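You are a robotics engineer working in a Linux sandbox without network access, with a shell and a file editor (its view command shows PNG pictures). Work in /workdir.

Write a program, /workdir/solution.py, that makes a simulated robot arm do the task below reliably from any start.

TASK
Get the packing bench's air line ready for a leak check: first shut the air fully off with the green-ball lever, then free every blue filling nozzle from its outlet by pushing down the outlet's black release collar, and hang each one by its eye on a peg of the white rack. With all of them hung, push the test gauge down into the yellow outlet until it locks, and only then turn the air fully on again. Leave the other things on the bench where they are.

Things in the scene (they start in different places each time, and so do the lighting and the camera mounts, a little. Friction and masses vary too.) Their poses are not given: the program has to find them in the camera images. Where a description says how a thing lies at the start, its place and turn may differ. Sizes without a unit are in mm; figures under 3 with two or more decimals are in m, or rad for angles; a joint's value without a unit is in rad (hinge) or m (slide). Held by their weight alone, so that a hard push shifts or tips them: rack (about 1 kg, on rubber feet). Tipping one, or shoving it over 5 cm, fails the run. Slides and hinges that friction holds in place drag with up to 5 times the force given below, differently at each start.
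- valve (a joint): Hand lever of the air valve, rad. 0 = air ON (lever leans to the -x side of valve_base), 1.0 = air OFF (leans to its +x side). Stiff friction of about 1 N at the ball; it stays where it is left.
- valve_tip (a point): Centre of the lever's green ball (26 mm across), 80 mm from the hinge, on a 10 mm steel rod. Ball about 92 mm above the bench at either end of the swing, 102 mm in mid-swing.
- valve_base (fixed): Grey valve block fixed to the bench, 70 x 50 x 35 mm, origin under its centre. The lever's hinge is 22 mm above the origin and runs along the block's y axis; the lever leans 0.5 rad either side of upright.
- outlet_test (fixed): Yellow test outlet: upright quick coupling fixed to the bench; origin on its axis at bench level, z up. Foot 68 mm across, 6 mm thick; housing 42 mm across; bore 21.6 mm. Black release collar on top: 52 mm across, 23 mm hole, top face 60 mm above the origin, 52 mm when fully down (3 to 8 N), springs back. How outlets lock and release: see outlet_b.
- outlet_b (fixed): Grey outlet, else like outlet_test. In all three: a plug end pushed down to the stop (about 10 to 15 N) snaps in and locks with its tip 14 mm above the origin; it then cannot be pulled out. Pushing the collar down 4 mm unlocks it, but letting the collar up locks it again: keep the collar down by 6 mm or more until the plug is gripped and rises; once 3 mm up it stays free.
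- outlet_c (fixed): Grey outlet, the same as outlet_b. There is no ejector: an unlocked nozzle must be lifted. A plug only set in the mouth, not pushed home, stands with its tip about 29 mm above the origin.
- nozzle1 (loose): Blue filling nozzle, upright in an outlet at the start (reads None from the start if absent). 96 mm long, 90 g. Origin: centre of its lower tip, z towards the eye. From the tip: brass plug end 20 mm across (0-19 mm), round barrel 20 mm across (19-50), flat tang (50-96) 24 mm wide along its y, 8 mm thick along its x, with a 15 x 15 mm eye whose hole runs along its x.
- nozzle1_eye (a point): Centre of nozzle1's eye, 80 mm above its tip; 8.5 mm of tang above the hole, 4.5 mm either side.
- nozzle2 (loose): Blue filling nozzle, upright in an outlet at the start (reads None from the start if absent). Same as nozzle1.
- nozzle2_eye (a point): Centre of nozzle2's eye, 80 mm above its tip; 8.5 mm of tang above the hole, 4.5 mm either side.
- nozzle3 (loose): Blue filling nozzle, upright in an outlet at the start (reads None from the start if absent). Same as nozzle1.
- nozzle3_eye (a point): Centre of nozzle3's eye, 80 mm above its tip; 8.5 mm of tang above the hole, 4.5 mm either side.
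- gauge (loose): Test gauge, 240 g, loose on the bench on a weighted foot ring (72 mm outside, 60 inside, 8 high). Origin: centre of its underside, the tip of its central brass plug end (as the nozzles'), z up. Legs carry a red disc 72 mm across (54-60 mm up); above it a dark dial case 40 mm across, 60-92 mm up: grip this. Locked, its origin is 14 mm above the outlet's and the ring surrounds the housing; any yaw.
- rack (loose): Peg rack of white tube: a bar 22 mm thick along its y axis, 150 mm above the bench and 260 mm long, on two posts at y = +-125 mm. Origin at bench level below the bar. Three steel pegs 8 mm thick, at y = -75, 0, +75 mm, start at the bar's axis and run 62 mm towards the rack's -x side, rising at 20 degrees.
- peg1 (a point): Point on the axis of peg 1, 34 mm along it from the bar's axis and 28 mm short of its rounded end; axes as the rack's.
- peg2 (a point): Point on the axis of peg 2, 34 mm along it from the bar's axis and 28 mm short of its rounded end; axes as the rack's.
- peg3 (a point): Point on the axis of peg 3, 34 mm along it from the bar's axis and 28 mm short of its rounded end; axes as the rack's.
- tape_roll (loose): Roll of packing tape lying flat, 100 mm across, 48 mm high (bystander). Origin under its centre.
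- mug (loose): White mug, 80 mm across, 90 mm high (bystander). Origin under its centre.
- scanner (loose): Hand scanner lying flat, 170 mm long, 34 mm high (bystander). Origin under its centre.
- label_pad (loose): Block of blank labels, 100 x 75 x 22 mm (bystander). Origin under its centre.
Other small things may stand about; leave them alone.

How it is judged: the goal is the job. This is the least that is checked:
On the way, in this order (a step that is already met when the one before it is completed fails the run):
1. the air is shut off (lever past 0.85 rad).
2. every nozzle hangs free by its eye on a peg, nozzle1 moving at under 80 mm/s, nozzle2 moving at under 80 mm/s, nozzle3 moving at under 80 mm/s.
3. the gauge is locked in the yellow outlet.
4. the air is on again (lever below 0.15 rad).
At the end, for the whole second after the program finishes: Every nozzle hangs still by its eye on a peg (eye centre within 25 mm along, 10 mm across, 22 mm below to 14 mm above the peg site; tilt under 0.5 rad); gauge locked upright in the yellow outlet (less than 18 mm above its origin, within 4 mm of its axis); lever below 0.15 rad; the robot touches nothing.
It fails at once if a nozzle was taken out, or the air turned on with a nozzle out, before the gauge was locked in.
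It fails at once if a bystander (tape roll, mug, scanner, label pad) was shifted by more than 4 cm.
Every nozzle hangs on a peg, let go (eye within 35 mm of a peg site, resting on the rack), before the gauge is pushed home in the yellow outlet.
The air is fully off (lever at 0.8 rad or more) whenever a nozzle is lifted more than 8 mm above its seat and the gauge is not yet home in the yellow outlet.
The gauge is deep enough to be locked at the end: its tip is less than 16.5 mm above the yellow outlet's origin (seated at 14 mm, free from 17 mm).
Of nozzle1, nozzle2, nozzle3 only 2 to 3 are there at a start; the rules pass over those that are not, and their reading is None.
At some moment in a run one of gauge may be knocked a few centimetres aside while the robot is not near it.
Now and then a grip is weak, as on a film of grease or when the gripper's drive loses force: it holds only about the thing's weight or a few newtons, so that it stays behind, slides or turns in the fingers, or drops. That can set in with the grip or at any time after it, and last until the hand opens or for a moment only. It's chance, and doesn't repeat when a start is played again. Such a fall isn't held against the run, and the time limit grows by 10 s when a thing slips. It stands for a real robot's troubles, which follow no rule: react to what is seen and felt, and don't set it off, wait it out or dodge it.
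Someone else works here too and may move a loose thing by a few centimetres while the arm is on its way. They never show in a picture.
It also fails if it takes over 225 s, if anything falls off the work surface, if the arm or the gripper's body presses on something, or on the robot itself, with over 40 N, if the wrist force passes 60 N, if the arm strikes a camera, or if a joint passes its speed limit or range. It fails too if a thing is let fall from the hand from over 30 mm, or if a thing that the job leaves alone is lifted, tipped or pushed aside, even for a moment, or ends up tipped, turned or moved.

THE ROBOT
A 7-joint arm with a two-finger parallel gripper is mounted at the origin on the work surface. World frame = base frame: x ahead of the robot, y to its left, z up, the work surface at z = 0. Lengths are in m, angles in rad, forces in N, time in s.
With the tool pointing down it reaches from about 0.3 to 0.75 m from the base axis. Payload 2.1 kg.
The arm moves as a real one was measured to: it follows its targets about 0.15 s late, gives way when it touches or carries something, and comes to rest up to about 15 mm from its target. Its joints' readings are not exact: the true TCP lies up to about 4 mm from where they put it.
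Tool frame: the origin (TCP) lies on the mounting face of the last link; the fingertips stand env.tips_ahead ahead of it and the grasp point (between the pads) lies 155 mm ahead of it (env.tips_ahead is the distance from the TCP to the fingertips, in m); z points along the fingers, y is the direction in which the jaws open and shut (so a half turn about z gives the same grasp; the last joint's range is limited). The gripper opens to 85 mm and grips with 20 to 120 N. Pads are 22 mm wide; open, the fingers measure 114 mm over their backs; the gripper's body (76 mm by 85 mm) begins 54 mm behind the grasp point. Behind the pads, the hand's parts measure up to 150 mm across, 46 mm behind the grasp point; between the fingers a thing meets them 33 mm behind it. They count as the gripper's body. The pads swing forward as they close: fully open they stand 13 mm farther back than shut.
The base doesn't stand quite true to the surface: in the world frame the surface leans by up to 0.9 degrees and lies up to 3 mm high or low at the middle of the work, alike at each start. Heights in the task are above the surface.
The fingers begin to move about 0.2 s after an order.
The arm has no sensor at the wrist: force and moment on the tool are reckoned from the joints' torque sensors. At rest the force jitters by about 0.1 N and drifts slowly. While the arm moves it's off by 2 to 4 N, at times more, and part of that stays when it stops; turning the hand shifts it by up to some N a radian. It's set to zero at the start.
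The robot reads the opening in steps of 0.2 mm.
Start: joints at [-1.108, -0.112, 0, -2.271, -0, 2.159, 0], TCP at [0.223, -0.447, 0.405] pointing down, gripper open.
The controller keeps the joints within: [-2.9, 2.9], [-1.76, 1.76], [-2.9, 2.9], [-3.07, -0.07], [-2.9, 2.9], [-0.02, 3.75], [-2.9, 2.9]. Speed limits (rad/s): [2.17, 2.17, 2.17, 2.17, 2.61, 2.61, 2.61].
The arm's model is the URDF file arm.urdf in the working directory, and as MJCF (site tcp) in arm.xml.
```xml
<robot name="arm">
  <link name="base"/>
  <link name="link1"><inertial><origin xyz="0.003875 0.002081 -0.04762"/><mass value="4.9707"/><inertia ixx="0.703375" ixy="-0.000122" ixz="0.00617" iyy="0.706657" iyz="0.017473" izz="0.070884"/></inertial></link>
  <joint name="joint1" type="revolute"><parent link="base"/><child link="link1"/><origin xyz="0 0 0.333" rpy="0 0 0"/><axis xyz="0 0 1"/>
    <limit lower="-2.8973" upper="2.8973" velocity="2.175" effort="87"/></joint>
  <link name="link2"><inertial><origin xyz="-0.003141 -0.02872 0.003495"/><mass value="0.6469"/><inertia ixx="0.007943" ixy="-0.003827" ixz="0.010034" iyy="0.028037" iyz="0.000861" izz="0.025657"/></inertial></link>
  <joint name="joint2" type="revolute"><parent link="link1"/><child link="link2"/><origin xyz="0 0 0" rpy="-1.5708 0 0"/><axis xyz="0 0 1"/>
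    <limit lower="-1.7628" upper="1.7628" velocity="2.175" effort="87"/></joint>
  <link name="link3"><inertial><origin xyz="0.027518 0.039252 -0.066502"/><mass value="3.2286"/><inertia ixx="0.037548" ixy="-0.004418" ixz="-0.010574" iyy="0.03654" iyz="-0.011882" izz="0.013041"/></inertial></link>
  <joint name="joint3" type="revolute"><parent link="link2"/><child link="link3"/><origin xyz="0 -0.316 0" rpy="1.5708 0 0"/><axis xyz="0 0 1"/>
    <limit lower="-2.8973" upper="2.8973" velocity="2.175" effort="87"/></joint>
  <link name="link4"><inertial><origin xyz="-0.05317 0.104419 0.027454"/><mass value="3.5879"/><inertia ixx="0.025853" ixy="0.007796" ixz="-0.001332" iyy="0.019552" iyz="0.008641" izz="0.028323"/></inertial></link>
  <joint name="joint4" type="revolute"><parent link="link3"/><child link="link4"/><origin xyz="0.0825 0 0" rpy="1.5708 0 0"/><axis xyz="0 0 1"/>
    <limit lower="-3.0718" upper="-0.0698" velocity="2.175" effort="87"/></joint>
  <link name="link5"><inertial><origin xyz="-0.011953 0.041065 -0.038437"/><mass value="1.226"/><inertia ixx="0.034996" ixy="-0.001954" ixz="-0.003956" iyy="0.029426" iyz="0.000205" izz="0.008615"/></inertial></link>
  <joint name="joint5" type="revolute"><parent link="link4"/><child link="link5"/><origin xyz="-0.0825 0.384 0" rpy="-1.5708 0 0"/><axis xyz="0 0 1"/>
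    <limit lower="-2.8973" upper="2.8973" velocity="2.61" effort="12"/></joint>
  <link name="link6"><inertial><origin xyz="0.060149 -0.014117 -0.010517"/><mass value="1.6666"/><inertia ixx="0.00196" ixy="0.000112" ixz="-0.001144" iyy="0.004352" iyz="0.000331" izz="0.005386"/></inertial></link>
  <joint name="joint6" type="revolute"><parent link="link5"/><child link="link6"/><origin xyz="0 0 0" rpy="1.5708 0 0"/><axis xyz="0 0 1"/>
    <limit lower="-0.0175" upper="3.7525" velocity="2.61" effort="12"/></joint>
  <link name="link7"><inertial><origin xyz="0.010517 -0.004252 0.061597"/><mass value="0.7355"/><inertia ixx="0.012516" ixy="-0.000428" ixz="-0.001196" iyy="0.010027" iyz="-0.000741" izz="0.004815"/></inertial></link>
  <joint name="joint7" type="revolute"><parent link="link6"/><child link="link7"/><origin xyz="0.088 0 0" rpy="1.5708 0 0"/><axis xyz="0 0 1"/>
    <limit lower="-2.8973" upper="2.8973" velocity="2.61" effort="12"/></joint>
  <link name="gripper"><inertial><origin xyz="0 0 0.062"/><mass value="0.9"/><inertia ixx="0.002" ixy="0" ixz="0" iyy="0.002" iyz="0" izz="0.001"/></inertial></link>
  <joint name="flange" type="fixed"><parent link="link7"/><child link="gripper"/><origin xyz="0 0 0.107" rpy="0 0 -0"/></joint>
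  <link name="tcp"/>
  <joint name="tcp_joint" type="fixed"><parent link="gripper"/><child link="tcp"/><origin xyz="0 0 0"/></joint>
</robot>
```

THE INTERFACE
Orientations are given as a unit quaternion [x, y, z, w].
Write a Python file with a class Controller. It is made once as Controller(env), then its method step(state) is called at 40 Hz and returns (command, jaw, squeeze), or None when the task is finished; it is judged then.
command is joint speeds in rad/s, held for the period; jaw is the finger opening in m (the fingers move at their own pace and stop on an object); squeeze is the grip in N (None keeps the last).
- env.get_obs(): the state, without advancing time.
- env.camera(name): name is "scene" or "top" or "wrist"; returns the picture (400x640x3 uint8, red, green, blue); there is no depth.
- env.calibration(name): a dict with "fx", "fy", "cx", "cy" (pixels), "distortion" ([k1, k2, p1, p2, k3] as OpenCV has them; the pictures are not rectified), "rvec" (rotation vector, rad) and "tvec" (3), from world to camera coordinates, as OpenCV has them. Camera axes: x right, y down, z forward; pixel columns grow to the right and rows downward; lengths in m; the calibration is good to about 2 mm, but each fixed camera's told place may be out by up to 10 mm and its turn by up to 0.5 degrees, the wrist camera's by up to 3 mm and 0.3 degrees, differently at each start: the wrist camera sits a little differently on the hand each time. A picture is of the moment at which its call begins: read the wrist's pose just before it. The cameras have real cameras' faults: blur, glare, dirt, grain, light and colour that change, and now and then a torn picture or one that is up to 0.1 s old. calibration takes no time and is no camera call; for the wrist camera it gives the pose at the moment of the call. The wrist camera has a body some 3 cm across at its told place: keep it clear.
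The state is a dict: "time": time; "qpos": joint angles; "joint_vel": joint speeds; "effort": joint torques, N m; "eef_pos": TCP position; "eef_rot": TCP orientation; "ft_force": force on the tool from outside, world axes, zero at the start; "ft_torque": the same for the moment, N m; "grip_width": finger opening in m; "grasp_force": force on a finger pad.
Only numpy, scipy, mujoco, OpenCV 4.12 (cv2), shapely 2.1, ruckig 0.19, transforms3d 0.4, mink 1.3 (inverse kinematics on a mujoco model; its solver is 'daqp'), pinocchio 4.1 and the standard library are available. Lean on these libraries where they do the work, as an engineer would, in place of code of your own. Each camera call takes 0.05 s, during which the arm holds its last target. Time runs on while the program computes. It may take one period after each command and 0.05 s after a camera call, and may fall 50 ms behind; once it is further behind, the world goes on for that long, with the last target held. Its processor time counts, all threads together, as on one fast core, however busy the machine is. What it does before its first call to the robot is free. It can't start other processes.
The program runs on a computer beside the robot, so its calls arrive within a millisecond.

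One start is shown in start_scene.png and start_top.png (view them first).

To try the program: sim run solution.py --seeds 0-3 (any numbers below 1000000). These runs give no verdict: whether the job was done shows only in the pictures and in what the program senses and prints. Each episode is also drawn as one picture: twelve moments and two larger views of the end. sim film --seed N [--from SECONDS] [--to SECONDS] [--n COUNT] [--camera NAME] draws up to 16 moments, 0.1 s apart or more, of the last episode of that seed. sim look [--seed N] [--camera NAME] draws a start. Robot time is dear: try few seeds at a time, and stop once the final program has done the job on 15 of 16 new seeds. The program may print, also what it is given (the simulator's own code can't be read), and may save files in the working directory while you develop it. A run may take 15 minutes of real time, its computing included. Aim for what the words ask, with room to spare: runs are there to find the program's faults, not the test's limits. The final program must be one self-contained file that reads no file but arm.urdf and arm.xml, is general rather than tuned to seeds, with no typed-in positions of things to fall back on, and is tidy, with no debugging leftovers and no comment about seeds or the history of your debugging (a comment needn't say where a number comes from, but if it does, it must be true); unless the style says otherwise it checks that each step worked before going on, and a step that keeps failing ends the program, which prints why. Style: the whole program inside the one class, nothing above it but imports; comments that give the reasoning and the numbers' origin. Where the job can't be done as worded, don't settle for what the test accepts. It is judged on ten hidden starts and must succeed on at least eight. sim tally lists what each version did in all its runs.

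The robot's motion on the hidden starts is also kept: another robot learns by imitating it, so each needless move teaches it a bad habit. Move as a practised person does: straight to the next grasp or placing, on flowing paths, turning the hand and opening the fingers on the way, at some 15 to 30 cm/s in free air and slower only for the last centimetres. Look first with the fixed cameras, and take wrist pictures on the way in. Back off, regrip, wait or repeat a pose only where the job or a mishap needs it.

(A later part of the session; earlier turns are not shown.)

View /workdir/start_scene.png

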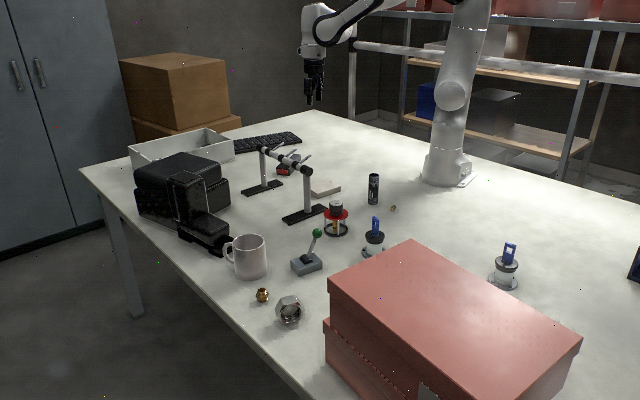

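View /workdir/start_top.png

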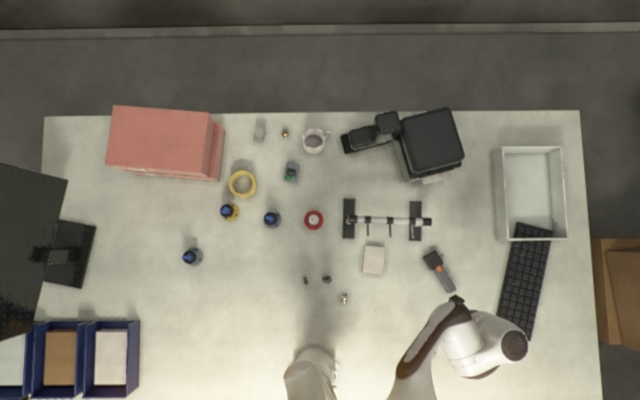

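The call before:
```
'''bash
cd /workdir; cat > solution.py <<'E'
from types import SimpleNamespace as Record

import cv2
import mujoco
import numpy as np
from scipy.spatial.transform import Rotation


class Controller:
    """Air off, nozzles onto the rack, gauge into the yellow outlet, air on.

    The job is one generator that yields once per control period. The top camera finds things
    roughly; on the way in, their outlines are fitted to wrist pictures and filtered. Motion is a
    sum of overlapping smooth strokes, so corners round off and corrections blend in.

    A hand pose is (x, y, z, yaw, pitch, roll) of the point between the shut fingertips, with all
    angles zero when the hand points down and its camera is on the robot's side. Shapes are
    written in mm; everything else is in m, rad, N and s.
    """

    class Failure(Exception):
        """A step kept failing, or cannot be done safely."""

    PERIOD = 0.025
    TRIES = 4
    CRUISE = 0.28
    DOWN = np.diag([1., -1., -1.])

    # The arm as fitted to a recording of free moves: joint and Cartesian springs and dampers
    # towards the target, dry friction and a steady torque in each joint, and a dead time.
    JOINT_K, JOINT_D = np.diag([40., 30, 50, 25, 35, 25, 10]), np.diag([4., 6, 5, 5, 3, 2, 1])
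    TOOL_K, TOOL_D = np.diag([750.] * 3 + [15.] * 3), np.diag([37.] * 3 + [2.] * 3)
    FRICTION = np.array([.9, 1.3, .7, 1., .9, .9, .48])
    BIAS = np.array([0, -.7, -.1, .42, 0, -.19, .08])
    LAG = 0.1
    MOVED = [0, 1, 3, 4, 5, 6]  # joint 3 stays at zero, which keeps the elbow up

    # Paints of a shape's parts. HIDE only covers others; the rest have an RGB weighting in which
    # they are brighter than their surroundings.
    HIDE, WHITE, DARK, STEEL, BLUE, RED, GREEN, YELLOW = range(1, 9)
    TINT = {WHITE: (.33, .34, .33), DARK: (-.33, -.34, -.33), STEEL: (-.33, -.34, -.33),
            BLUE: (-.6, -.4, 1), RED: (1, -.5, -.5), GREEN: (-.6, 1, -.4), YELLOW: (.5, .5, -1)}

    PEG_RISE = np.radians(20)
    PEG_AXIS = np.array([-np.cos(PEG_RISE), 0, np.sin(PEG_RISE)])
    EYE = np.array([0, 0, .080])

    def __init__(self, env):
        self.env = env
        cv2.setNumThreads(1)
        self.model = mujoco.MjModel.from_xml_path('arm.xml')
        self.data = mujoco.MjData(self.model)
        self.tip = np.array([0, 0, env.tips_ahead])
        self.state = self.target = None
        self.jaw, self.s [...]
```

        return tool_R.T @ R, tool_R.T @ (p - tool_p)

    def kinematics(self, q):
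        """Fingertip place, tool rotation, and the Jacobians of the fingertip and of the TCP."""
        self.data.qpos[:] = q
        mujoco.mj_kinematics(self.model, self.data)
        mujoco.mj_comPos(self.model, self.data)
        tcp = np.zeros((6, 7))
        mujoco.mj_jacSite(self.model, self.data, tcp[:3], tcp[3:], 0)
        R = self.data.site_xmat[0].reshape(3, 3).copy()
        arm = R @ self.tip
        return self.data.site_xpos[0] + arm, R, np.vstack([tcp[:3] - self.skew(arm) @ tcp[3:], tcp[3:]]), tcp

    @staticmethod
    def skew(v):
        return np.array([[0, -v[2], v[1]], [v[2], 0, -v[0]], [-v[1], v[0], 0]])

    def twist(self):
        return self.kinematics(self.state['qpos'])[2] @ self.state['joint_vel']

    def speed(self):
        return np.linalg.norm(self.state['eef_pos'] - self.last['eef_pos']) / max(self.now - self.last['time'], 1e-3)

    def solve(self, pose, q):
        """Inverse kinematics by Newton steps from a nearby q."""
        goal, q = self.turn(*pose[3:]) @ self.DOWN, q.copy()
        for _ in range(8):
            p, R, J, _ = self.kinematics(q)
            error = np.r_[pose[:3] - p, cv2.Rodrigues(goal @ R.T)[0][:, 0]]
            J = J[:, self.MOVED]
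            q[self.MOVED] += np.linalg.solve(J.T @ J + 1e-5 * np.eye(6), J.T @ error)
            if np.abs(error).max() < 3e-4:
                break
        return q.clip(self.model.jnt_range[:, 0] + 0.06, self.model.jnt_range[:, 1] - 0.06)

    def track(self):
        """Joint speeds that place the arm's target where its springs give the torque needed.

        Left alone, friction stops the fingertips many mm short. So the target leads the path by
        what inertia, damping, friction and the wanted push take, plus feedback on the error. The
        gains were tuned on the fitted model. Along the world axes marked soft there is no feedback,
        so that the hand yields to what it touches.
        """
        dt, q = self.PERIOD, self.state['qpos']
        for stroke in [s for s in self.strokes if s.start + s.duration < self.now - 0.2]:
            self.base = self.base + stroke.change
        self.strokes = [s for s in self.strokes if s.start + s.duration >= self.now - 0.2]
        times = self.now + np.r_[self.lead - dt * np.arange(3), -self.LAG, -self.LAG - dt]
        path = [self.solved]
        for pose in self.reference(times):
            path.append(self.solve(pose, path[-1]))
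        self.solved, before, earlier, due, was_due = path[1:]
        velocity = (self.solved - before) / dt
        _, _, J, tcp = self.kinematics(q)
        mujoco.mj_crb(self.model, self.data)
        inertia = np.zeros(7)
        mujoco.mj_mulM(self.model, self.data, inertia, (self.solved - 2 * before + earlier) / dt ** 2)
        stiffness = self.JOINT_K + tcp.T @ self.TOOL_K @ tcp
        damping = self.JOINT_D + tcp.T @ self.TOOL_D @ tcp

        give = np.linalg.solve(stiffness, J[:3][self.soft > 0].T)
        firm = np.eye(7) - give @ np.linalg.solve(J[:3][self.soft > 0] @ give, J[:3][self.soft > 0])
        error = firm @ (due - q)
        rate = (due - was_due) / dt - (q - self.last['qpos']) / max(self.now - self.last['time'], dt)
        # Less than the whole friction is cancelled, so that the joints cannot hunt.
        urge = np.tanh((0.1 * velocity + error + 0.025 * firm @ rate) / 0.0008)
        self.anti_friction += 0.7 * (0.85 * self.FRICTION * urge - self.anti_friction)
        self.integral = np.clip(self.integral + 2 * dt * stiffness @ error, -self.FRICTION, self.FRICTION)
        self.push_now += np.clip(self.push - self.push_now, -45 * dt, 45 * dt)
        torque = (inertia + damping @ velocity + self.BIAS + self.anti_friction + self.integral
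                  + J[:3].T @ self.push_now)
        target = self.solved + 0.4 * error + np.linalg.solve(stiffness, torque)
        command = (target - self.target) / dt
        command /= max(1, np.abs(command).max() / 1.9)
        self.target += command * dt
        self.last = self.state
        return command

    # ---------------------------------------------------------------- shapes

    @staticmethod
    def box(x, y, z):
        return np.array([(a, b, c) for a in x for b in y for c in z]) / 1000

    @staticmethod
    def rod(a, b, radius, sides=36):
        a, b = np.array(a, float), np.array(b, float)
        angle = np.linspace(0, 2 * np.pi, sides, endpoint=False)
        ring = radius * np.c_[np.cos(angle), np.sin(angle)] @ np.linalg.svd([b - a])[2][1:]
        return np.vstack([a + ring, b + ring]) / 1000

    @staticmethod
    def ball(centre, radius):
        k = np.arange(200) + 0.5
        z, angle = 1 - k / 100, k * np.pi * (3 - 5 ** 0.5)
        flat = np.sqrt(1 - z * z)
        return (centre + radius * np.c_[flat * np.cos(angle), flat * np.sin(angle), z]) / 1000

    @staticmethod
    def ball_at(angle):
        return np.array([80 * np.sin(angle - 0.5), 0, 22 + 80 * np.cos(angle - 0.5)])

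    def make_shapes(self):
        """Each shape is a list of (paint, corners of a convex part).

        Sizes are the task's, trimmed to where the rounded edges appear in wrist pictures; the
        rack's sleeves, caps and feet and the collar's skirt were measured in such pictures.
        """
        disc = lambda radius, low, high: self.rod((0, 0, low), (0, 0, high), radius)
        bar = lambda a, b, radius: self.rod((0, a, 150), (0, b, 150), radius)
        tang = [(self.BLUE, self.box((-4, 4), y, z)) for y, z in
                [((-12, 12), (50, 72.5)), ((-12, -7.5), (50, 96)), ((7.5, 12), (50, 96)), ((-12, 12), (87.5, 96))]]
        self.NOZZLE = [(self.HIDE, disc(10, 0, 19)), (self.BLUE, disc(10, 19, 50))] + tang
        self.SEATED = [(paint, part + (0, 0, 0.014)) for paint, part in tang + [(self.BLUE, disc(9.7, 48, 50))]]
        self.COLLAR = [(self.DARK, disc(23.7, 45.7, 54)), (self.DARK, disc(25.5, 54, 60))]
        self.YELLOW_FOOT = [(self.YELLOW, disc(33.3, 0, 6)), (self.YELLOW, disc(21, 6, 45))]
        self.GAUGE = [(self.RED, disc(35.6, 54, 60)), (self.HIDE, disc(20.5, 60, 92))]
        self.GAUGE_BULK = [(self.HIDE, disc(37, 0, 92))]
        self.RACK = []
        for side in (-1, 1):
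            self.RACK += [(self.HIDE, self.box((-70, 70), (side * 103, side * 147), (0, 10))),
                          (self.DARK, bar(side * 110.3, side * 140.3, 14.2)),
                          (self.WHITE, bar(side * 11, side * 64, 11)), (self.WHITE, bar(side * 86, side * 110.3, 11))]
        for y in (-75, 0, 75):
            root, end = (0, y, 150) + 13 * self.PEG_AXIS, (0, y, 150) + 58.2 * self.PEG_AXIS
            self.RACK += [(self.DARK, bar(y - 11, y + 11, 12.8)),
                          (self.STEEL, np.vstack([self.rod(root, end, 3.9, 16), self.ball(end, 3.9)[::2]]))]

    def shape(self, thing):
        if thing is self.valve:
            ball = self.ball_at(thing.angle)
            return [(self.DARK, self.box((-34.5, 34.5), (-24, 24), (0, 34))),
                    (self.HIDE, self.rod((0, 0, 22), ball, 7, 8)), (self.GREEN, self.ball(ball, 12.6))]
        if thing is self.rack:
            hung = [(self.HIDE, self.box((-48, -12), (y * 1000 - 15, y * 1000 + 15), (140, 182))) for y in self.hung]
            return self.RACK + hung
        if thing is self.gauge:
            return self.GAUGE
        return self.COLLAR + self.SEATED * thing.full + self.YELLOW_FOOT * (thing is self.test_outlet)

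    def hand_shape(self):
        """The fingers in the tool frame, matched to wrist pictures; the pads swing on 57.5 mm links."""
        half = self.state['grip_width'] * 500
        tip = 116.2 + np.sqrt(57.5 ** 2 - (half - 5.7) ** 2)
        parts = [(self.HIDE, self.box((-38, 38), (-18, 18), (60, 74)))]
        for side in (-1, 1):
            def link(*pins):
                return self.HIDE, np.vstack([self.box((-x, x), (side * (y - 5), side * (y + 5)), (z - 6, z + 6))
                                             for x, y, z in pins])
            parts += [(self.DARK, self.box((-8.8, 11), (side * (half + .15), side * (half + 7.5)), (tip - 37, tip))),
                      link((7, half + 10, tip - 11), (14, half + 10, tip - 45)),
                      link((14, half + 6, tip - 45), (14, half + 27, tip - 50)),
                      link((19.5, half + 6.5, tip - 52), (19.5, 13.2, 71.7)),
                      link((14, half + 27, tip - 50), (14, 61 + half / 7, 85 - half / 2))]
        return parts

    # ---------------------------------------------------------------- pictures

    def make_view(self, image, calibration):
        c = calibration
        K = np.array([[c['fx'], 0, c['cx']], [0, c['fy'], c['cy']], [0, 0, 1]])
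        if np.any(c['distortion']):
            image = cv2.undistort(image, K, np.asarray(c['distortion']))
        # Most of a picture is the pale bench, so its colour sets exposure and white balance.
        bench = np.percentile(image[:300:6, ::6].reshape(-1, 3), 70, axis=0).clip(1)
        return Record(image=image, K=K, R=Rotation.from_rotvec(c['rvec']).as_matrix(), t=np.array(c['tvec']),
                      bench=bench, tints={}, mask=np.zeros(image.shape[:2], np.uint8))

    def wrist_view(self, bare=False):
        """A wrist picture with the corrected camera pose; the hand and, unless bare, its load masked."""
        # The target stands still during the call, so it is sent half that time ahead beforehand.
        self.lead = 0.025
        yield
        self.lead = 0.
        calibration = self.env.calibration('wrist')
        R, p = self.tool()
        twist, hand = self.twist(), self.hand_shape()
        view = self.make_view(self.env.camera('wrist'), calibration)
        self.state = self.env.get_obs()
        # The squint turns the camera about the fingertips, where the mount was calibrated.
        local_R = view.R @ R @ Rotation.from_rotvec(self.squint).as_matrix().T
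        local_t = view.R @ (p + R @ (self.tip + self.mount)) + view.t - local_R @ self.tip
        view.from_tool = Record(**{**vars(view), 'R': local_R, 't': local_t})
        view.R, view.t = local_R @ R.T, local_t - local_R @ R.T @ p
        view.tool_R, view.tip, view.twist, view.hand = R, p + R @ self.tip, twist, hand
        cover = [part for _, part in hand]
        if self.held and not bare:
            shape = self.GAUGE_BULK if self.held.shape is self.GAUGE else self.held.shape
            cover += [part @ self.held.R.T + self.held.p for _, part in shape]
        for part in cover:
            cv2.fillConvexPoly(view.mask, cv2.convexHull(np.rint(self.project(view.from_tool, part)).astype(np.int32)), 1)
        self.view = view
        return view

    def tint(self, view, paint):
        weights = self.TINT[paint]
        if weights not in view.tints:
            mixed = cv2.transform(view.image.astype(np.float32), (weights / view.bench)[None])
            view.tints[weights] = cv2.GaussianBlur(mixed, (0, 0), 1.)
        return view.tints[weights]

    @staticmethod
    def project(view, points):
        scaled = (points @ view.R.T + view.t) @ view.K.T
        return scaled[..., :2] / np.maximum(scaled[..., 2:], 0.01)

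    @staticmethod
    def sample(image, pixels):
        return cv2.remap(image, pixels.astype(np.float32), None, cv2.INTER_CUBIC, borderMode=cv2.BORDER_REPLICATE)

    def outline(self, view, shape, R, p, step=3):
        """Points of the shape's visible outline, with their outward normals in the picture and paints."""
        labels, rows = np.zeros_like(view.mask), []
        camera = R.T @ (-view.R.T @ view.t - p)
        for paint, part in sorted(shape, key=lambda item: -np.linalg.norm(item[1].mean(0) - camera)):
            pixels = self.project(view, part @ R.T + p).clip(-3000, 3000)
            a = cv2.convexHull(pixels.astype(np.float32), returnPoints=False)[:, 0]
            cv2.fillConvexPoly(labels, np.rint(pixels[a] * 8).astype(np.int32), paint, shift=3)
            if paint != self.HIDE:
                b = np.roll(a, -1)
                side = pixels[b] - pixels[a]
                length = np.hypot(*side.T) + 1e-9
                end = np.cumsum(length)
                along = np.arange(step / 2, min(end[-1], 1500), step)
                i = np.searchsorted(end, along)
                left = ((end[i] - along) / length[i])[:, None]
                rows.append(np.c_[part[a[i]] * left + part[b[i]] * (1 - left),
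                                  side[i, ::-1] * (1, -1) / length[i, None], np.full(len(i), paint)])
        labels[view.mask > 0] = self.HIDE
        labels[:3] = labels[-3:] = labels[:, :3] = labels[:, -3:] = self.HIDE
        rows = np.vstack(rows)
        points, normals, paints = rows[:, :3], rows[:, 3:5], rows[:, 5].astype(int)
        pixels = self.project(view, points @ R.T + p)

        def label(offset):
            x, y = np.rint(pixels + offset * normals).astype(int).T
            return labels[y.clip(0, labels.shape[0] - 1), x.clip(0, labels.shape[1] - 1)]
        keep = label(-1.5) == paints
        dark = (self.DARK, self.STEEL)
        for beyond in (label(1.5), label(3.5)):
            keep &= (beyond != paints) & (beyond != self.HIDE) & ~(np.isin(beyond, dark) & np.isin(paints, dark))
            keep &= (paints != self.WHITE) | (beyond == self.DARK)  # white only shows against black
        return points[keep], normals[keep], paints[keep]

    def edges(self, view, pixels, normals, paints, reach):
        """Offset along each normal to the steepest fall of its paint's tint, and that fall's size."""
        offsets = np.arange(-reach - 1, reach + 1.1, 0.5)
        lines = pixels[:, None] + offsets[:, None] * normals[:, None]
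        profile = np.zeros(lines.shape[:2])
        for paint in set(paints):
            profile[paints == paint] = self.sample(self.tint(view, paint), lines[paints == paint])
        fall, offsets, row = profile[:, :-2] - profile[:, 2:], offsets[1:-1], np.arange(len(pixels))
        peaks = fall[:, 1:-1] * ((fall[:, 1:-1] >= fall[:, :-2]) & (fall[:, 1:-1] >= fall[:, 2:]))
        i = np.argmax(peaks * np.exp(-0.5 * (offsets[1:-1] / reach) ** 2), axis=1) + 1
        a, b, c = fall[row, i - 1], fall[row, i], fall[row, i + 1]
        shift = np.clip(0.25 * (a - c) / np.minimum(a - 2 * b + c, -1e-9), -0.25, 0.25)
        return offsets[i] + shift, peaks[row, i - 1].clip(0)

    def fit(self, view, shape, R, p, spread, reaches=(8, 5, 3, 2.5)):
        """Pull a shape's outline onto the picture's edges, within about spread of the given pose."""
        moved, prior = np.zeros(6), np.diag(1 / np.square(spread))
        for n, reach in enumerate(reaches):
            points, normals, paints = self.outline(view, shape, R, p)
            if len(points) < 20:
                return None
            pixels = self.project(view, points @ R.T + p)
            offset, fall = self.edges(view, pixels, normals, paints, reach)
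            found = pixels + offset[:, None] * normals
            trust = fall ** 2 / (fall ** 2 + 0.012 ** 2)
            for _ in range(3):
                arms = points @ R.T
                pixels = self.project(view, arms + p)
                miss = ((found - pixels) * normals).sum(1)
                depth = (arms + p) @ view.R[2] + view.t[2]
                slope = np.c_[normals * np.diag(view.K)[:2], ((view.K[:2, 2] - pixels) * normals).sum(1)]
                slope = slope / depth[:, None] @ view.R
                J = np.c_[slope, np.cross(arms, slope)]
                weight = trust / (1 + (4 * miss / reach) ** 2)
                information = J.T @ (weight[:, None] * J)
                change = np.linalg.solve(information + prior, J.T @ (weight * miss) - prior @ moved)
                moved += change
                p, R = p + change[:3], Rotation.from_rotvec(change[3:]).as_matrix() @ R
            if n % 2:
                yield
        hit = trust * (np.abs(miss) < 1.2)
        return Record(R=R, p=p, information=information, pull=prior @ moved, good=hit.mean(),
                      by_paint={paint: hit[paints == paint].mean() for paint in set(paints)},
                      centre=(points @ R.T + p).mean(0), pixels=pixels, hit=hit)

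    def search(self, view, shape, poses, span):
        """Slide each pose's outline up to span pixels; the best pose, shifted level, and its score."""
        span, slopes, best = int(span / 2), {}, (None, None, -1)
        for n, (R, p) in enumerate(poses):
            points, normals, paints = self.outline(view, shape, R, p, step=6)
            if len(points) < 10:
                continue
            points = points @ R.T + p
            score = np.zeros((2 * span + 1, 2 * span + 1), np.float32)
            for paint in set(paints):
                if paint not in slopes:
                    small = cv2.pyrDown(self.tint(view, paint))
                    gx, gy = (cv2.Sobel(small, -1, *axis, scale=-1 / 8) for axis in ((1, 0), (0, 1)))
                    scale = (view.mask[::2, ::2] == 0) / (cv2.magnitude(gx, gy) + 0.015)
                    slopes[paint] = np.pad([gx * scale, gy * scale], ((0, 0), (span, span), (span, span)))
                # Colours say more than light and dark do, which every shadow has.
                mine = paints == paint
                weight = (2 if paint >= self.BLUE else 1) / (mine.sum() + 10)
                pixels = np.rint(self.project(view, points[mine]) / 2).astype(int)
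                for (x, y), (nx, ny) in zip(pixels, (normals[mine] * weight).tolist()):
                    gx, gy = slopes[paint][:, y:y + 2 * span + 1, x:x + 2 * span + 1]
                    score += nx * gx + ny * gy
            if score.max() > best[2]:
                y, x = np.unravel_index(score.argmax(), score.shape)
                centre = points.mean(0)
                pixel = self.project(view, centre) + 2 * (np.array([x, y]) - span)
                best = R, p + self.on_level(view, pixel, centre[2]) - centre, score.max()
            if n % 3 == 2:
                yield
        return best

    @staticmethod
    def on_level(view, pixel, height):
        camera, ray = -view.R.T @ view.t, view.R.T @ np.linalg.solve(view.K, [*pixel, 1])
        return camera + ray * (height - camera[2]) / ray[2]

    def find_camera_mount(self):
        """The wrist camera's told place is up to 3 mm out; the open pads show by how much."""
        for _ in range(self.TRIES):
            view = yield from self.wrist_view()
            view.mask[:] = 0
            fit = yield from self.fit(view.from_tool, view.hand, np.eye(3), np.zeros(3),
                                      [0.003] * 3 + [1e-5] * 3, (10, 6, 3, 2.5))
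            if fit and fit.good > 0.45:
                self.mount = fit.p
                return
        raise self.Failure('the wrist camera does not show the fingers')

    # ---------------------------------------------------------------- where things are

    def add_thing(self, name, place, yaw, yaw_spread, height, paint, **more):
        """Enter a thing in the Kalman filter.

        The state starts with what all share: the wrist camera's squint (3), the bench's height and
        lean (3) and the top camera's shift (2). Each thing adds its place and turn (6) and the
        error of its apparent size (1), which a single picture mistakes for distance.
        """
        if not self.things:
            self.covariance = np.diag(np.square([.008, .008, .004, .003, .009, .009, .012, .012]))
            self.shared = np.zeros(5)
        n = len(self.covariance)
        link = np.zeros((7, 5))
        link[2, :3] = 1, place[1], 0.5 - place[0]
        link[3, 1] = link[4, 2] = link[0, 3] = link[1, 4] = 1
        grow = np.vstack([np.eye(n), np.zeros((7, n))])
        grow[n:, 3:8] = link
        self.covariance = grow @ self.covariance @ grow.T
        self.covariance[n:, n:] += np.diag(np.square([.006, .006, .0015, .003, .003, yaw_spread, .007]))
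        thing = Record(name=name, R=self.turn(yaw), p=np.r_[place[:2], 0], size=0., height=height, paint=paint,
                       index=slice(n, n + 7), **more)
        self.correct(thing, link @ self.shared)
        self.things.append(thing)
        return thing

    @staticmethod
    def correct(thing, change):
        thing.p = thing.p + change[:3]
        thing.R = Rotation.from_rotvec(change[3:6]).as_matrix() @ thing.R
        thing.size += change[6]

    def blur(self, thing, place, yaw):
        """Admit new doubt about a thing: the joints' errors change with the pose, and things get moved."""
        self.covariance[thing.index, thing.index] += np.diag(np.square([place, place, min(place, .001), 0, 0, yaw, 0]))

    def in_sight(self, thing):
        """Whether the thing is in the wrist picture above the fingers, or beside them."""
        _, (x, y, z) = self.in_tool(thing.R, thing.p + (0, 0, thing.height))
        ahead, aside = (x + 0.076) / (z - 0.031), abs(y + 0.01) / (z - 0.031)
        return -0.05 < ahead < 0.5 + 0.35 * aside and aside < (0.9 if thing is self.rack else 0.65)

    def look(self, thing):
        """Take a wrist picture and let it correct the thing's pose; false if it does not show it."""
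        view = yield from self.wrist_view()
        shape, loose = self.shape(thing), thing in (self.rack, self.gauge)
        doubt = np.sqrt(np.diag(self.covariance)[thing.index])
        camera = -view.R.T @ view.t
        # A picture may be up to 0.1 s old, which smears what it says along the hand's motion.
        smear = -view.twist[:3] - np.cross(view.twist[3:], thing.p - view.tip)
        reach = max(3 * doubt[:2].max() + 0.1 * np.linalg.norm(smear) + 0.006, 0.05 * loose)
        span = min(reach * view.K[0, 0] / np.linalg.norm(thing.p + (0, 0, thing.height) - camera), 100)
        round_ = thing is self.gauge or getattr(thing, 'full', True) is False
        yaw_step = 0.06 if thing is self.rack else 0.26
        count = 0 if round_ else int(min(2.5 * doubt[5], 1.6) / yaw_step)
        poses = [(self.turn(k * yaw_step) @ thing.R, thing.p) for k in range(-count, count + 1)]
        R, p, _ = yield from self.search(view, shape, poses, span)
        if R is None:
            return False
        fit = yield from self.fit(view, shape, R, p, [.01, .01, .005, .01, .01, 1e-3 if round_ else .2])
        if not fit or fit.good < 0.35 or fit.by_paint.get(thing.paint, 0) < 0.45:
            return False

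        # Neighbouring edge points err together, so each counts for less than one, and the whole
        # outline may be off by the joints' play.
        seen = np.r_[fit.p - thing.p, Rotation.from_matrix(fit.R @ thing.R.T).as_rotvec()]
        ray = fit.centre - camera
        seen[:3] -= thing.size * ray
        information, pull = fit.information / 4, fit.pull / 4
        stale = 0.04 * np.r_[smear, -view.twist[3:]]
        play = 0.002 if thing is self.valve else 0.0003
        noise = np.diag(np.square([play] * 3 + [3 * play] * 3)) + np.outer(stale, stale)
        noise[:3, :3] += np.outer(ray, ray) * (0.02 if thing is self.valve else 0.003) ** 2
        soften = np.linalg.inv(np.eye(6) + information @ noise)
        information, pull = soften @ information, soften @ (information @ seen + pull)
        J = np.zeros((6, len(self.covariance)))
        J[:, thing.index] = np.c_[np.eye(6), np.r_[ray, 0, 0, 0]]
        J[:, :3] = np.vstack([self.skew(fit.p - view.tip), -np.eye(3)]) @ view.tool_R
        for last in (False, True):
            gain = self.covariance @ J.T @ np.linalg.inv(np.eye(6) + information @ J @ self.covariance @ J.T)
            change = gain @ pull
            surprise = change @ np.linalg.solve(self.covariance, change)
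            if surprise < 25 or last:
                break
            # Too far from what was believed: blame the thing, not the camera or the bench.
            self.blur(thing, 0.03, 0.3)
        self.covariance = self.covariance - gain @ information @ J @ self.covariance
        self.covariance = (self.covariance + self.covariance.T) / 2
        self.squint = self.squint + change[:3]
        self.shared += change[3:8]
        for other in self.things:
            self.correct(other, change[other.index])
        if thing in self.outlets and abs(self.yaw(thing.R) - 0.2) > np.pi / 2 + 0.1:
            thing.R = thing.R @ self.turn(np.pi)  # the same grasp with less turning
        return True

    # ---------------------------------------------------------------- the top camera

    def make_plan_grid(self):
        """A plan of the bench in 3 mm cells, and the part of it in reach ahead of the robot."""
        self.grid = np.stack(np.meshgrid(np.arange(0.15, 0.9, 0.003), np.arange(-0.7, 0.7, 0.003), indexing='ij'), -1)
        radius = np.linalg.norm(self.grid, axis=2)
        self.in_reach = (self.grid[..., 0] > 0.25) & (radius > 0.3) & (radius < 0.78)

    def top_view(self):
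        """The median of three top pictures, which drops a torn one, as plans at chosen heights."""
        a, b, c = (self.env.camera('top') for _ in range(3))
        self.state = self.env.get_obs()
        view = self.make_view(np.maximum(np.minimum(a, b), np.minimum(np.maximum(a, b), c)), self.env.calibration('top'))

        def plan(image, height):
            M = view.K @ np.c_[view.R[:, 1] * 0.003, view.R[:, 0] * 0.003, view.R @ [*self.grid[0, 0], height] + view.t]
            return cv2.warpPerspective(image, M, self.in_reach.shape[::-1], borderMode=cv2.BORDER_REPLICATE,
                                       flags=cv2.INTER_LINEAR | cv2.WARP_INVERSE_MAP)
        bench = np.median(plan(view.image, 0)[self.in_reach][::7], axis=0).clip(1)
        red, green, blue = cv2.split(cv2.GaussianBlur((view.image / bench).astype(np.float32), (0, 0), 0.7))
        return Record(plan=plan, grey=(red + green + blue) / 3, red=(red - green - abs(green - blue) / 2).clip(0),
                      green=green - np.maximum(red, blue), blue=blue - np.maximum(red, green),
                      yellow=(np.minimum(red, green) - blue).clip(0))

    @staticmethod
    def ring(plan, inner, outer):
        """Mean of a plan over a ring (radii in mm) round each cell."""
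        k = 3 * np.arange(-(outer // 3), outer // 3 + 1)
        radius = np.hypot(k[:, None], k)
        kernel = ((radius >= inner) & (radius <= outer)).astype(np.float32)
        return cv2.filter2D(plan, -1, kernel / kernel.sum())

    def beyond(self, place, radius):
        return np.linalg.norm(self.grid - place[:2], axis=2) > radius

    def peak(self, score):
        cell = np.unravel_index(score.argmax(), score.shape)
        return self.grid[cell], score[cell]

    def spot_gauge(self, top):
        red = top.plan(top.red, 0.06)
        score = self.ring(red, 24, 34) - np.maximum(self.ring(red, 0, 14), self.ring(red, 42, 52))
        return self.peak(score * self.in_reach)

    def spot_rack(self, top):
        """Place and yaw at which both feet and the three sleeves are darker than their surroundings."""
        low, high = (np.pad(cv2.blur(top.plan(top.grey, z), (k, k)), 70, 'edge') for z, k in ((0.005, 5), (0.15, 3)))
        rows, columns = self.in_reach.shape
        capped = lambda contrast: contrast / (0.2 + np.abs(contrast))
        best = 0, None, None
        for yaw in np.arange(-1.2, 1.2, 0.06):  # the pegs must face the robot to be of use
            R = self.turn(yaw)[:2, :2] / 3

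            def at(plan, x, y):
                i, j = np.rint(R @ (x, y)).astype(int) + 70
                return plan[i:i + rows:2, j:j + columns:2]
            score = sum(capped(np.minimum(at(low, x, y - 36), at(low, x, y + 36)) - at(low, x, y))
                        for x in (-55, -30, 30, 55) for y in (-125, 125))
            score += sum(capped(at(high, 0, y + aside) - at(high, 0, y)) for y in (-75, 0, 75) for aside in (-24, 24))
            score *= self.in_reach[::2, ::2] / 14
            if score.max() > best[0]:
                best = score.max(), self.grid[::2, ::2][np.unravel_index(score.argmax(), score.shape)], yaw
        if best[0] < 0.3:
            raise self.Failure('the top camera does not show the rack')
        return best[1:]

    def survey(self):
        top, ring = self.top_view(), self.ring
        place, yaw = self.spot_rack(top)
        self.rack = self.add_thing('rack', place, yaw, 0.07, 0.16, self.DARK)
        self.gauge = self.add_thing('gauge', self.spot_gauge(top)[0], 0, 0.01, 0.06, self.RED)

        # With the air on, the block lies to one side of the ball: the darkest side.
        green = top.plan(top.green, 0.092)
        ball, _ = self.peak((ring(green, 0, 11) - ring(green.clip(0), 20, 30)) * self.in_reach)
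        yaws = np.arange(-1.5, 1.5, 0.1)
        blocks = ball - self.ball_at(0)[0] / 1000 * np.c_[np.cos(yaws), np.sin(yaws)]
        cells = (blocks - self.grid[0, 0])[None, :, ::-1] / 0.003
        best = self.sample(ring(top.plan(top.grey, 0.03), 0, 24), cells).argmin()
        self.valve = self.add_thing('valve', blocks[best], yaws[best], 0.3, 0.06, self.GREEN, angle=0.)

        # Outlets are dark discs. The tape roll is yellow too, and its hole looks blue by contrast.
        yellow = top.plan(top.yellow, 0.04)
        tape, _ = self.peak(ring(yellow, 38, 50) - np.maximum(ring(yellow, 0, 24), ring(yellow, 58, 68)))
        grey = top.plan(top.grey, 0.06)
        dark = (1 - ring(grey, 12, 25) / ring(grey, 36, 50)).clip(0)
        free = self.in_reach & self.beyond(tape, 0.07) & self.beyond(self.gauge.p, 0.05) & self.beyond(self.valve.p, 0.05)
        for y in (-0.125, 0, 0.125):
            free &= self.beyond(self.rack.p + y * self.rack.R[:, 1], 0.07)
        yellow = top.plan(top.yellow, 0.015) * self.beyond(tape, 0.06)
        test, _ = self.peak((ring(yellow, 20, 36) - ring(yellow, 46, 58)) * dark * free)
        self.test_outlet = self.add_thing('yellow outlet', test, 0.2, 0.7, 0.07, self.DARK, full=False)
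        self.outlets = [self.test_outlet]

        # Dividing by the collar's contrast keeps a nozzle under a smudge or glare in the running.
        blue, dark = top.plan(top.blue, 0.09), cv2.dilate(dark, np.ones((5, 5)))
        score = ring(blue, 0, 9) - np.maximum(ring(blue.clip(-0.04), 18, 28), ring(blue.clip(0), 42, 54))
        score *= np.minimum(dark / 0.2, 1) / (dark + 0.2) * free
        for n in range(3):
            place, strength = self.peak(score)
            if n == 2 and strength < 0.1:
                break
            score *= self.beyond(place, 0.06)
            if np.linalg.norm(place - test) < 0.04:
                self.test_outlet.full, self.test_outlet.paint = True, self.BLUE
            else:
                self.outlets.append(self.add_thing('outlet', place, 0.2, 0.7, 0.07, self.BLUE, full=True))
        self.say(f'{len(self.full_outlets())} nozzles seen')
E
cat > dev/wrap.py <<'E'


import pickle, os, time, copy, traceback
Base = Controller
class Controller(Base):
    def __init__(s, env):
        super().__init__(env); s.LOG=[]; s.PICS=[]; s.FITS=[]; s.MSG=[]; s.LOOKS=[]
    def say(s,t): s.MSG.append((s.now,t)); super().say(t)
    def wrist_view(s,*a,**k):
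        v=yield from super().wrist_view(*a,**k); v.n=v.from_tool.n=len(s.PICS); v.time=s.now; v.width=s.state['grip_width']; v.squint=s.squint.copy(); s.PICS.append(v); return v
    def fit(s,view,shape,R,p,*a,**k):
        f=yield from super().fit(view,shape,R,p,*a,**k); s.FITS.append(Record(n=view.n,tool=not hasattr(view,'from_tool'),R0=R,p0=p,fit=f,shape=shape,t=s.now)); return f
    def look(s,thing,*a,**k):
        b=copy.copy(thing); ok=yield from super().look(thing,*a,**k)
        s.LOOKS.append(Record(t=s.now,n=len(s.PICS)-1,ok=ok,before=b,after=copy.copy(thing),squint=s.squint.copy(),shared=s.shared.copy(),sd=np.sqrt(np.diag(s.covariance))[thing.index])); return ok
    def step(s,st):
        t=time.process_time()
        if len(s.PICS)>1: s.PICS[-2].tints.clear()
        try: r=super().step(st)
        except Exception: print(traceback.format_exc()); r=None
        if r is None or st['time']>150:
            for v in s.PICS: v.tints.clear()
            pickle.dump(dict(log=s.LOG,pics=s.PICS,fits=s.FITS,msg=s.MSG,looks=s.LOOKS,mount=s.mount),open('data/run_%d.pkl'%os.getpid(),'wb')); print('dump',os.getpid()); return None
        s.LOG.append(dict(st=st,t=st['time'],pose=s.pose(),ref=s.reference(np.array([s.now-s.LAG]))[0],cmd=r[0],jaw=r[1],cpu=time.process_time()-t,push=s.push_now.copy(),I=s.integral.copy()))
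        return r
E
cat > dev/go.sh <<'E'
#!/bin/bash
cd /workdir; cat solution.py ${2:-dev/wrap.py} > dev/cur.py; sim run dev/cur.py --seeds $1 > data/out.txt; cat data/out.txt; cat data/out.txt >> data/all.txt
python3 - <<'P'
import re,os
for blk in re.split(r'(?=^seed \d+:)',open('data/out.txt').read(),flags=re.M):
    a=re.match(r'seed (\d+):',blk);b=re.search(r'dump (\d+)',blk)
    if a and b: os.rename('data/run_%s.pkl'%b[1],'data/r%s.pkl'%a[1])
P
E
chmod +x dev/go.sh
cat > dev/rep.py <<'E'
import sys,pickle,cv2,numpy as np;sys.path.insert(0,'dev')
from plot import plot
from vis import sheet
from scipy.spatial.transform import Rotation
np.set_printoptions(precision=1,suppress=True,linewidth=220)
d=pickle.load(open('data/r%s.pkl'%sys.argv[1],'rb'));t0,t1=(float(sys.argv[2]),float(sys.argv[3])) if len(sys.argv)>2 else (0,999)
L=[l for l in d['log'] if t0<=l['t']<=t1];t=[l['t'] for l in L];P=np.array([l['pose'] for l in L]);Rf=np.array([l['ref'] for l in L])
plot(t,[('xy',P[:,:2]),('z',P[:,2]),('speed',np.linalg.norm(np.gradient(P[:,:3],t,axis=0),axis=1)),('err mm',((P-Rf)[:,:3]*1e3).clip(-8,8)),('ang',P[:,3:]),('f',[l['st']['ft_force'] for l in L]),('jaw',[(l['jaw'],l['st']['grip_width'],l['st']['grasp_force']/1e3) for l in L]),('cpu',[min(l['cpu'],.15) for l in L])],'pics/b.png',H=170)
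print('mount',d['mount']*1e3)
F={}
for f in d['fits']:F[f.n]=f
for k in d['looks']:
    if not t0<=k.t<=t1:continue
    v=d['pics'][k.n];f=F.get(k.n);f=f and f.fit;h=np.array([0,0,k.after.height]);c=lambda o:(o.p+o.R@h)*1e3
    print('%5.1f #%d %-6s %d'%(k.t,k.n,k.after.name[:6],k.ok),'v%.2f'%np.linalg.norm(v.twist[:3]),'est',c(k.after),np.degrees(Rotation.from_matrix(k.after.R).as_euler('ZYX')),'fit-est',f and c(f)-c(k.after),f and '%.2f n%d'%(f.good,len(f.hit)),'sq',k.squint*1e3,'sz%.1f'%(k.after.size*100),'sh',k.shared[:3]*1e3)
I=[]
for n,v in enumerate(d['pics']):
    if not t0<=v.time<=t1:continue
    im=np.clip(v.image*(190/v.bench),0,255).astype('u1');f=F.get(n)
    if f and f.fit:
        for u,h in zip(f.fit.pixels,f.fit.hit):cv2.circle(im,tuple(np.rint(u).astype(int)),1,(0,255,0) if h>.4 else (255,0,0),-1)
    cv2.putText(im,'#%d %.1f'%(n,v.time),(5,25),0,.9,(255,0,255),2);I.append(im)
s=1 if len(I)<=12 else .74 if len(I)<=24 else .49
if I:sheet([cv2.resize(i,None,fx=s,fy=s,interpolation=cv2.INTER_AREA) for i in I[:96]],'pics/a.png',1920)
E
cat > dev/surv.py <<'E'
import sys,pickle,glob,time;sys.path.insert(0,'.')
from solution import *
np.set_printoptions(precision=2,suppress=True,linewidth=220)
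for fn in sorted(glob.glob('data/p/*.pkl')):
    d=pickle.load(open(fn,'rb'));it={k:iter(d[k]*5) for k in('top','wrist','scene')}
    env=Record(tips_ahead=.1734,camera=lambda n:next(it[n]),calibration=lambda n:d[n+'_cal'],get_obs=lambda:d['st'])
    c=Controller(env);c.say=lambda t:0;t=time.time()
    for _ in range(8):c.step(d['st'])
    print(fn[-7:-4],'%.2f'%(time.time()-t),c.mount*1e3,*[(t.name[0]+'*'*getattr(t,'full',0)+str(np.r_[t.p[:2],[c.yaw(t.R)]*(t.name in('rack','valve'))])) for t in c.things])
E
python3 dev/surv.py
```

```text
000 0.36 [ 1.33 -1.52 -0.43] r[ 0.53 -0.22  0.  ] g[0.46 0.13] v[0.61 0.09 0.3 ] y*[0.41 0.48] o*[0.61 0.25]
001 0.42 [1.   1.5  0.14] r[ 0.65 -0.13 -0.06] g[ 0.53 -0.06] v[0.54 0.07 0.  ] y*[0.4  0.32] o*[0.52 0.24]
002 0.45 [ 1.72 -0.86  0.72] r[ 0.56 -0.3   0.  ] g[ 0.6  -0.01] v[ 0.64  0.12 -0.5 ] y*[0.45 0.26] o*[0.53 0.19]
003 0.37 [-0.72 -0.58 -0.91] r[ 0.58 -0.19  0.18] g[0.44 0.05] v[ 0.69 -0.    0.1 ] y[0.53 0.36] o*[0.53 0.18] o*[0.36 0.25]
004 0.45 [-0.73 -0.57  2.94] r[ 0.56 -0.11 -0.18] g[ 0.47 -0.07] v[0.5 0.1 0. ] y*[0.54 0.33] o*[0.55 0.42] o*[0.36 0.22]
005 0.45 [-2.46 -1.27  2.02] r[ 0.56 -0.27 -0.12] g[ 0.51 -0.03] v[ 0.67 -0.02 -0.4 ] y*[0.47 0.26] o*[0.4  0.43] o*[0.41 0.16]
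006 0.35 [-0.1  -1.47 -1.5 ] r[ 0.62 -0.2  -0.18] g[ 0.42 -0.01] v[0.58 0.15 0.4 ] y*[0.61 0.37] o*[0.51 0.25] o*[0.43 0.13]
007 0.33 [-0.24  0.24 -0.17] r[ 0.67 -0.15 -0.06] g[ 0.47 -0.09] v[ 0.67  0.07 -0.4 ] y*[0.53 0.03] o*[0.56 0.25]
008 0.31 [ 0.39  0.5  -0.09] r[ 0.55 -0.35 -0.12] g[0.54 0.03] v[ 0.67  0.08 -0.1 ] y*[0.47 0.22] o*[0.57 0.25] o*[0.47 0.36]
009 0.38 [-0.24 -1.74 -0.1 ] r[ 0.68 -0.12 -0.12] g[ 0.5  -0.02] v[ 0.72  0.08 -0.7 ] y*[0.44 0.16] o*[0.61 0.22] o*[0.42 0.31]
010 0.33 [1.46 1.3  1.81] r[ 0.67 -0.11  0.  ] g[0.44 0.04] v[ 0.63  0.16 -0.5 ] y*[0.47 0.34] o*[0.46 0.23]
011 0.38 [ 2.03 -1.38  1.44] r[ 0.5  -0.36  0.  ] g[0.56 0.04] v[0.54 0.16 0.5 ] y*[0.41 0.03] o*[0.49 0.32] o*[0.38 0.22]
012 0.33 [-1.34 -0.24 -1.23] r[ 0.56 -0.27 -0.12] g[0.47 0.11] v[0.55 0.04 0.1 ] y*[0.58 0.4 ] o*[0.41 0.36] o*[0.37 0.25]
013 0.33 [-0.41 -2.   -0.82] r[ 0.58 -0.18 -0.06] g[ 0.45 -0.02] v[0.65 0.06 0.2 ] y*[0.46 0.21] o*[0.6  0.25]
014 0.32 [ 0.74 -1.11 -0.21] r[ 0.59 -0.12  0.24] g[ 0.56 -0.09] v[0.62 0.12 0.4 ] y[0.47 0.14] o*[0.59 0.21] o*[0.42 0.46]
015 0.32 [-1.    2.26 -1.43] r[ 0.54 -0.18  0.  ] g[0.51 0.05] v[ 0.56  0.22 -0.1 ] y*[0.59 0.34] o*[0.41 0.12]
016 0.33 [ 1.34 -0.01 -0.95] r[ 0.57 -0.32 -0.12] g[ 0.59 -0.08] v[0.6  0.21 0.6 ] y[0.35 0.27] o*[0.5  0.31] o*[0.55 0.09]
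017 0.32 [-2.1  -0.06 -1.18] r[ 0.7 -0.1  0. ] g[ 0.51 -0.04] v[0.58 0.12 0.1 ] y*[0.45 0.46] o*[0.55 0.24]
018 0.32 [ 1.52 -0.96 -1.31] r[ 0.59 -0.15 -0.06] g[0.56 0.07] v[ 0.66  0.13 -0.1 ] y*[0.45 0.26] o*[0.39 0.36]
019 0.32 [0.63 1.01 0.68] r[ 0.68 -0.13  0.  ] g[ 0.45 -0.02] v[ 0.65  0.09 -0.1 ] y*[0.45 0.18] o*[0.37 0.29]
020 0.32 [-0.38 -0.67 -0.53] r[ 0.64 -0.1   0.18] g[ 0.43 -0.02] v[0.61 0.1  0.  ] y*[0.43 0.19] o*[0.53 0.28] o*[ 0.29 -0.7 ]
021 0.33 [-1.08 -0.59  0.24] r[ 0.5  -0.26  0.06] g[0.54 0.08] v[ 0.52 -0.03 -0.1 ] y*[0.49 0.45] o*[0.47 0.22] o*[0.59 0.18]
022 0.31 [ 0.93 -0.94  1.63] r[ 0.51 -0.32  0.18] g[0.44 0.04] v[ 0.67  0.01 -0.7 ] y*[0.5 0.4] o*[0.55 0.32] o*[0.38 0.25]
023 0.30 [-0.22 -0.71 -2.24] r[ 0.57 -0.29  0.  ] g[ 0.54 -0.03] v[0.62 0.09 0.3 ] y*[0.57 0.18] o*[0.52 0.43]
024 0.37 [-2.69  1.72  1.57] r[ 0.56 -0.23 -0.06] g[0.54 0.05] v[ 0.68  0.11 -0.4 ] y*[0.56 0.18] o*[0.44 0.45] o*[0.54 0.28]
025 0.35 [ 0.73  1.38 -0.03] r[ 0.57 -0.35  0.  ] g[0.45 0.09] v[0.57 0.11 0.3 ] y*[0.58 0.36] o*[0.45 0.37]
026 0.38 [ 2.14  0.09 -0.  ] r[ 0.53 -0.35  0.06] g[0.42 0.08] v[0.67 0.19 0.2 ] y*[0.46 0.32] o*[0.48 0.22] o*[0.42 0.46]
027 0.32 [-0.77 -2.22  1.32] r[ 0.61 -0.15  0.24] g[0.5  0.01] v[0.63 0.11 0.  ] y[0.5  0.13] o*[0.57 0.25] o*[0.53 0.37]
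028 0.31 [-1.81  0.81  1.82] r[ 0.56 -0.32  0.  ] g[ 0.51 -0.02] v[0.61 0.21 0.4 ] y*[0.4  0.49] o*[0.51 0.16]
029 0.33 [ 1.14 -0.82 -1.09] r[ 0.53 -0.14  0.06] g[0.58 0.09] v[ 0.69  0.06 -0.2 ] y*[0.51 0.37] o*[0.63 0.31] o*[0.41 0.22]
030 0.33 [ 1.3  -0.6   1.52] r[ 0.52 -0.33  0.18] g[0.52 0.09] v[ 0.61 -0.03 -0.4 ] y*[0.43 0.11] o*[0.56 0.25] o*[0.4  0.24]
031 0.33 [-1.82 -2.72  0.47] r[ 0.65 -0.15  0.  ] g[ 0.52 -0.02] v[0.63 0.18 0.4 ] y*[0.53 0.4 ] o*[0.51 0.25] o*[0.41 0.27]
032 0.31 [-0.76 -0.11 -0.73] r[ 0.53 -0.27  0.24] g[ 0.44 -0.07] v[ 0.63  0.15 -0.6 ] y*[0.42 0.37] o*[0.5 0.3]
033 0.32 [-3.01 -0.61  1.03] r[ 0.52 -0.24 -0.12] g[0.49 0.05] v[ 0.61 -0.03 -0.4 ] y*[0.4  0.19] o*[0.47 0.28]
034 0.35 [ 1.08  0.77 -0.27] r[ 0.64 -0.15 -0.18] g[ 0.52 -0.02] v[0.53 0.13 0.6 ] y*[0.45 0.46] o*[0.41 0.1 ] o*[0.5  0.31]
035 0.34 [ 1.75 -1.12  2.51] r[ 0.55 -0.17 -0.06] g[0.41 0.13] v[ 0.71 -0.02  0.2 ] y*[0.36 0.22] o*[0.56 0.36]
```

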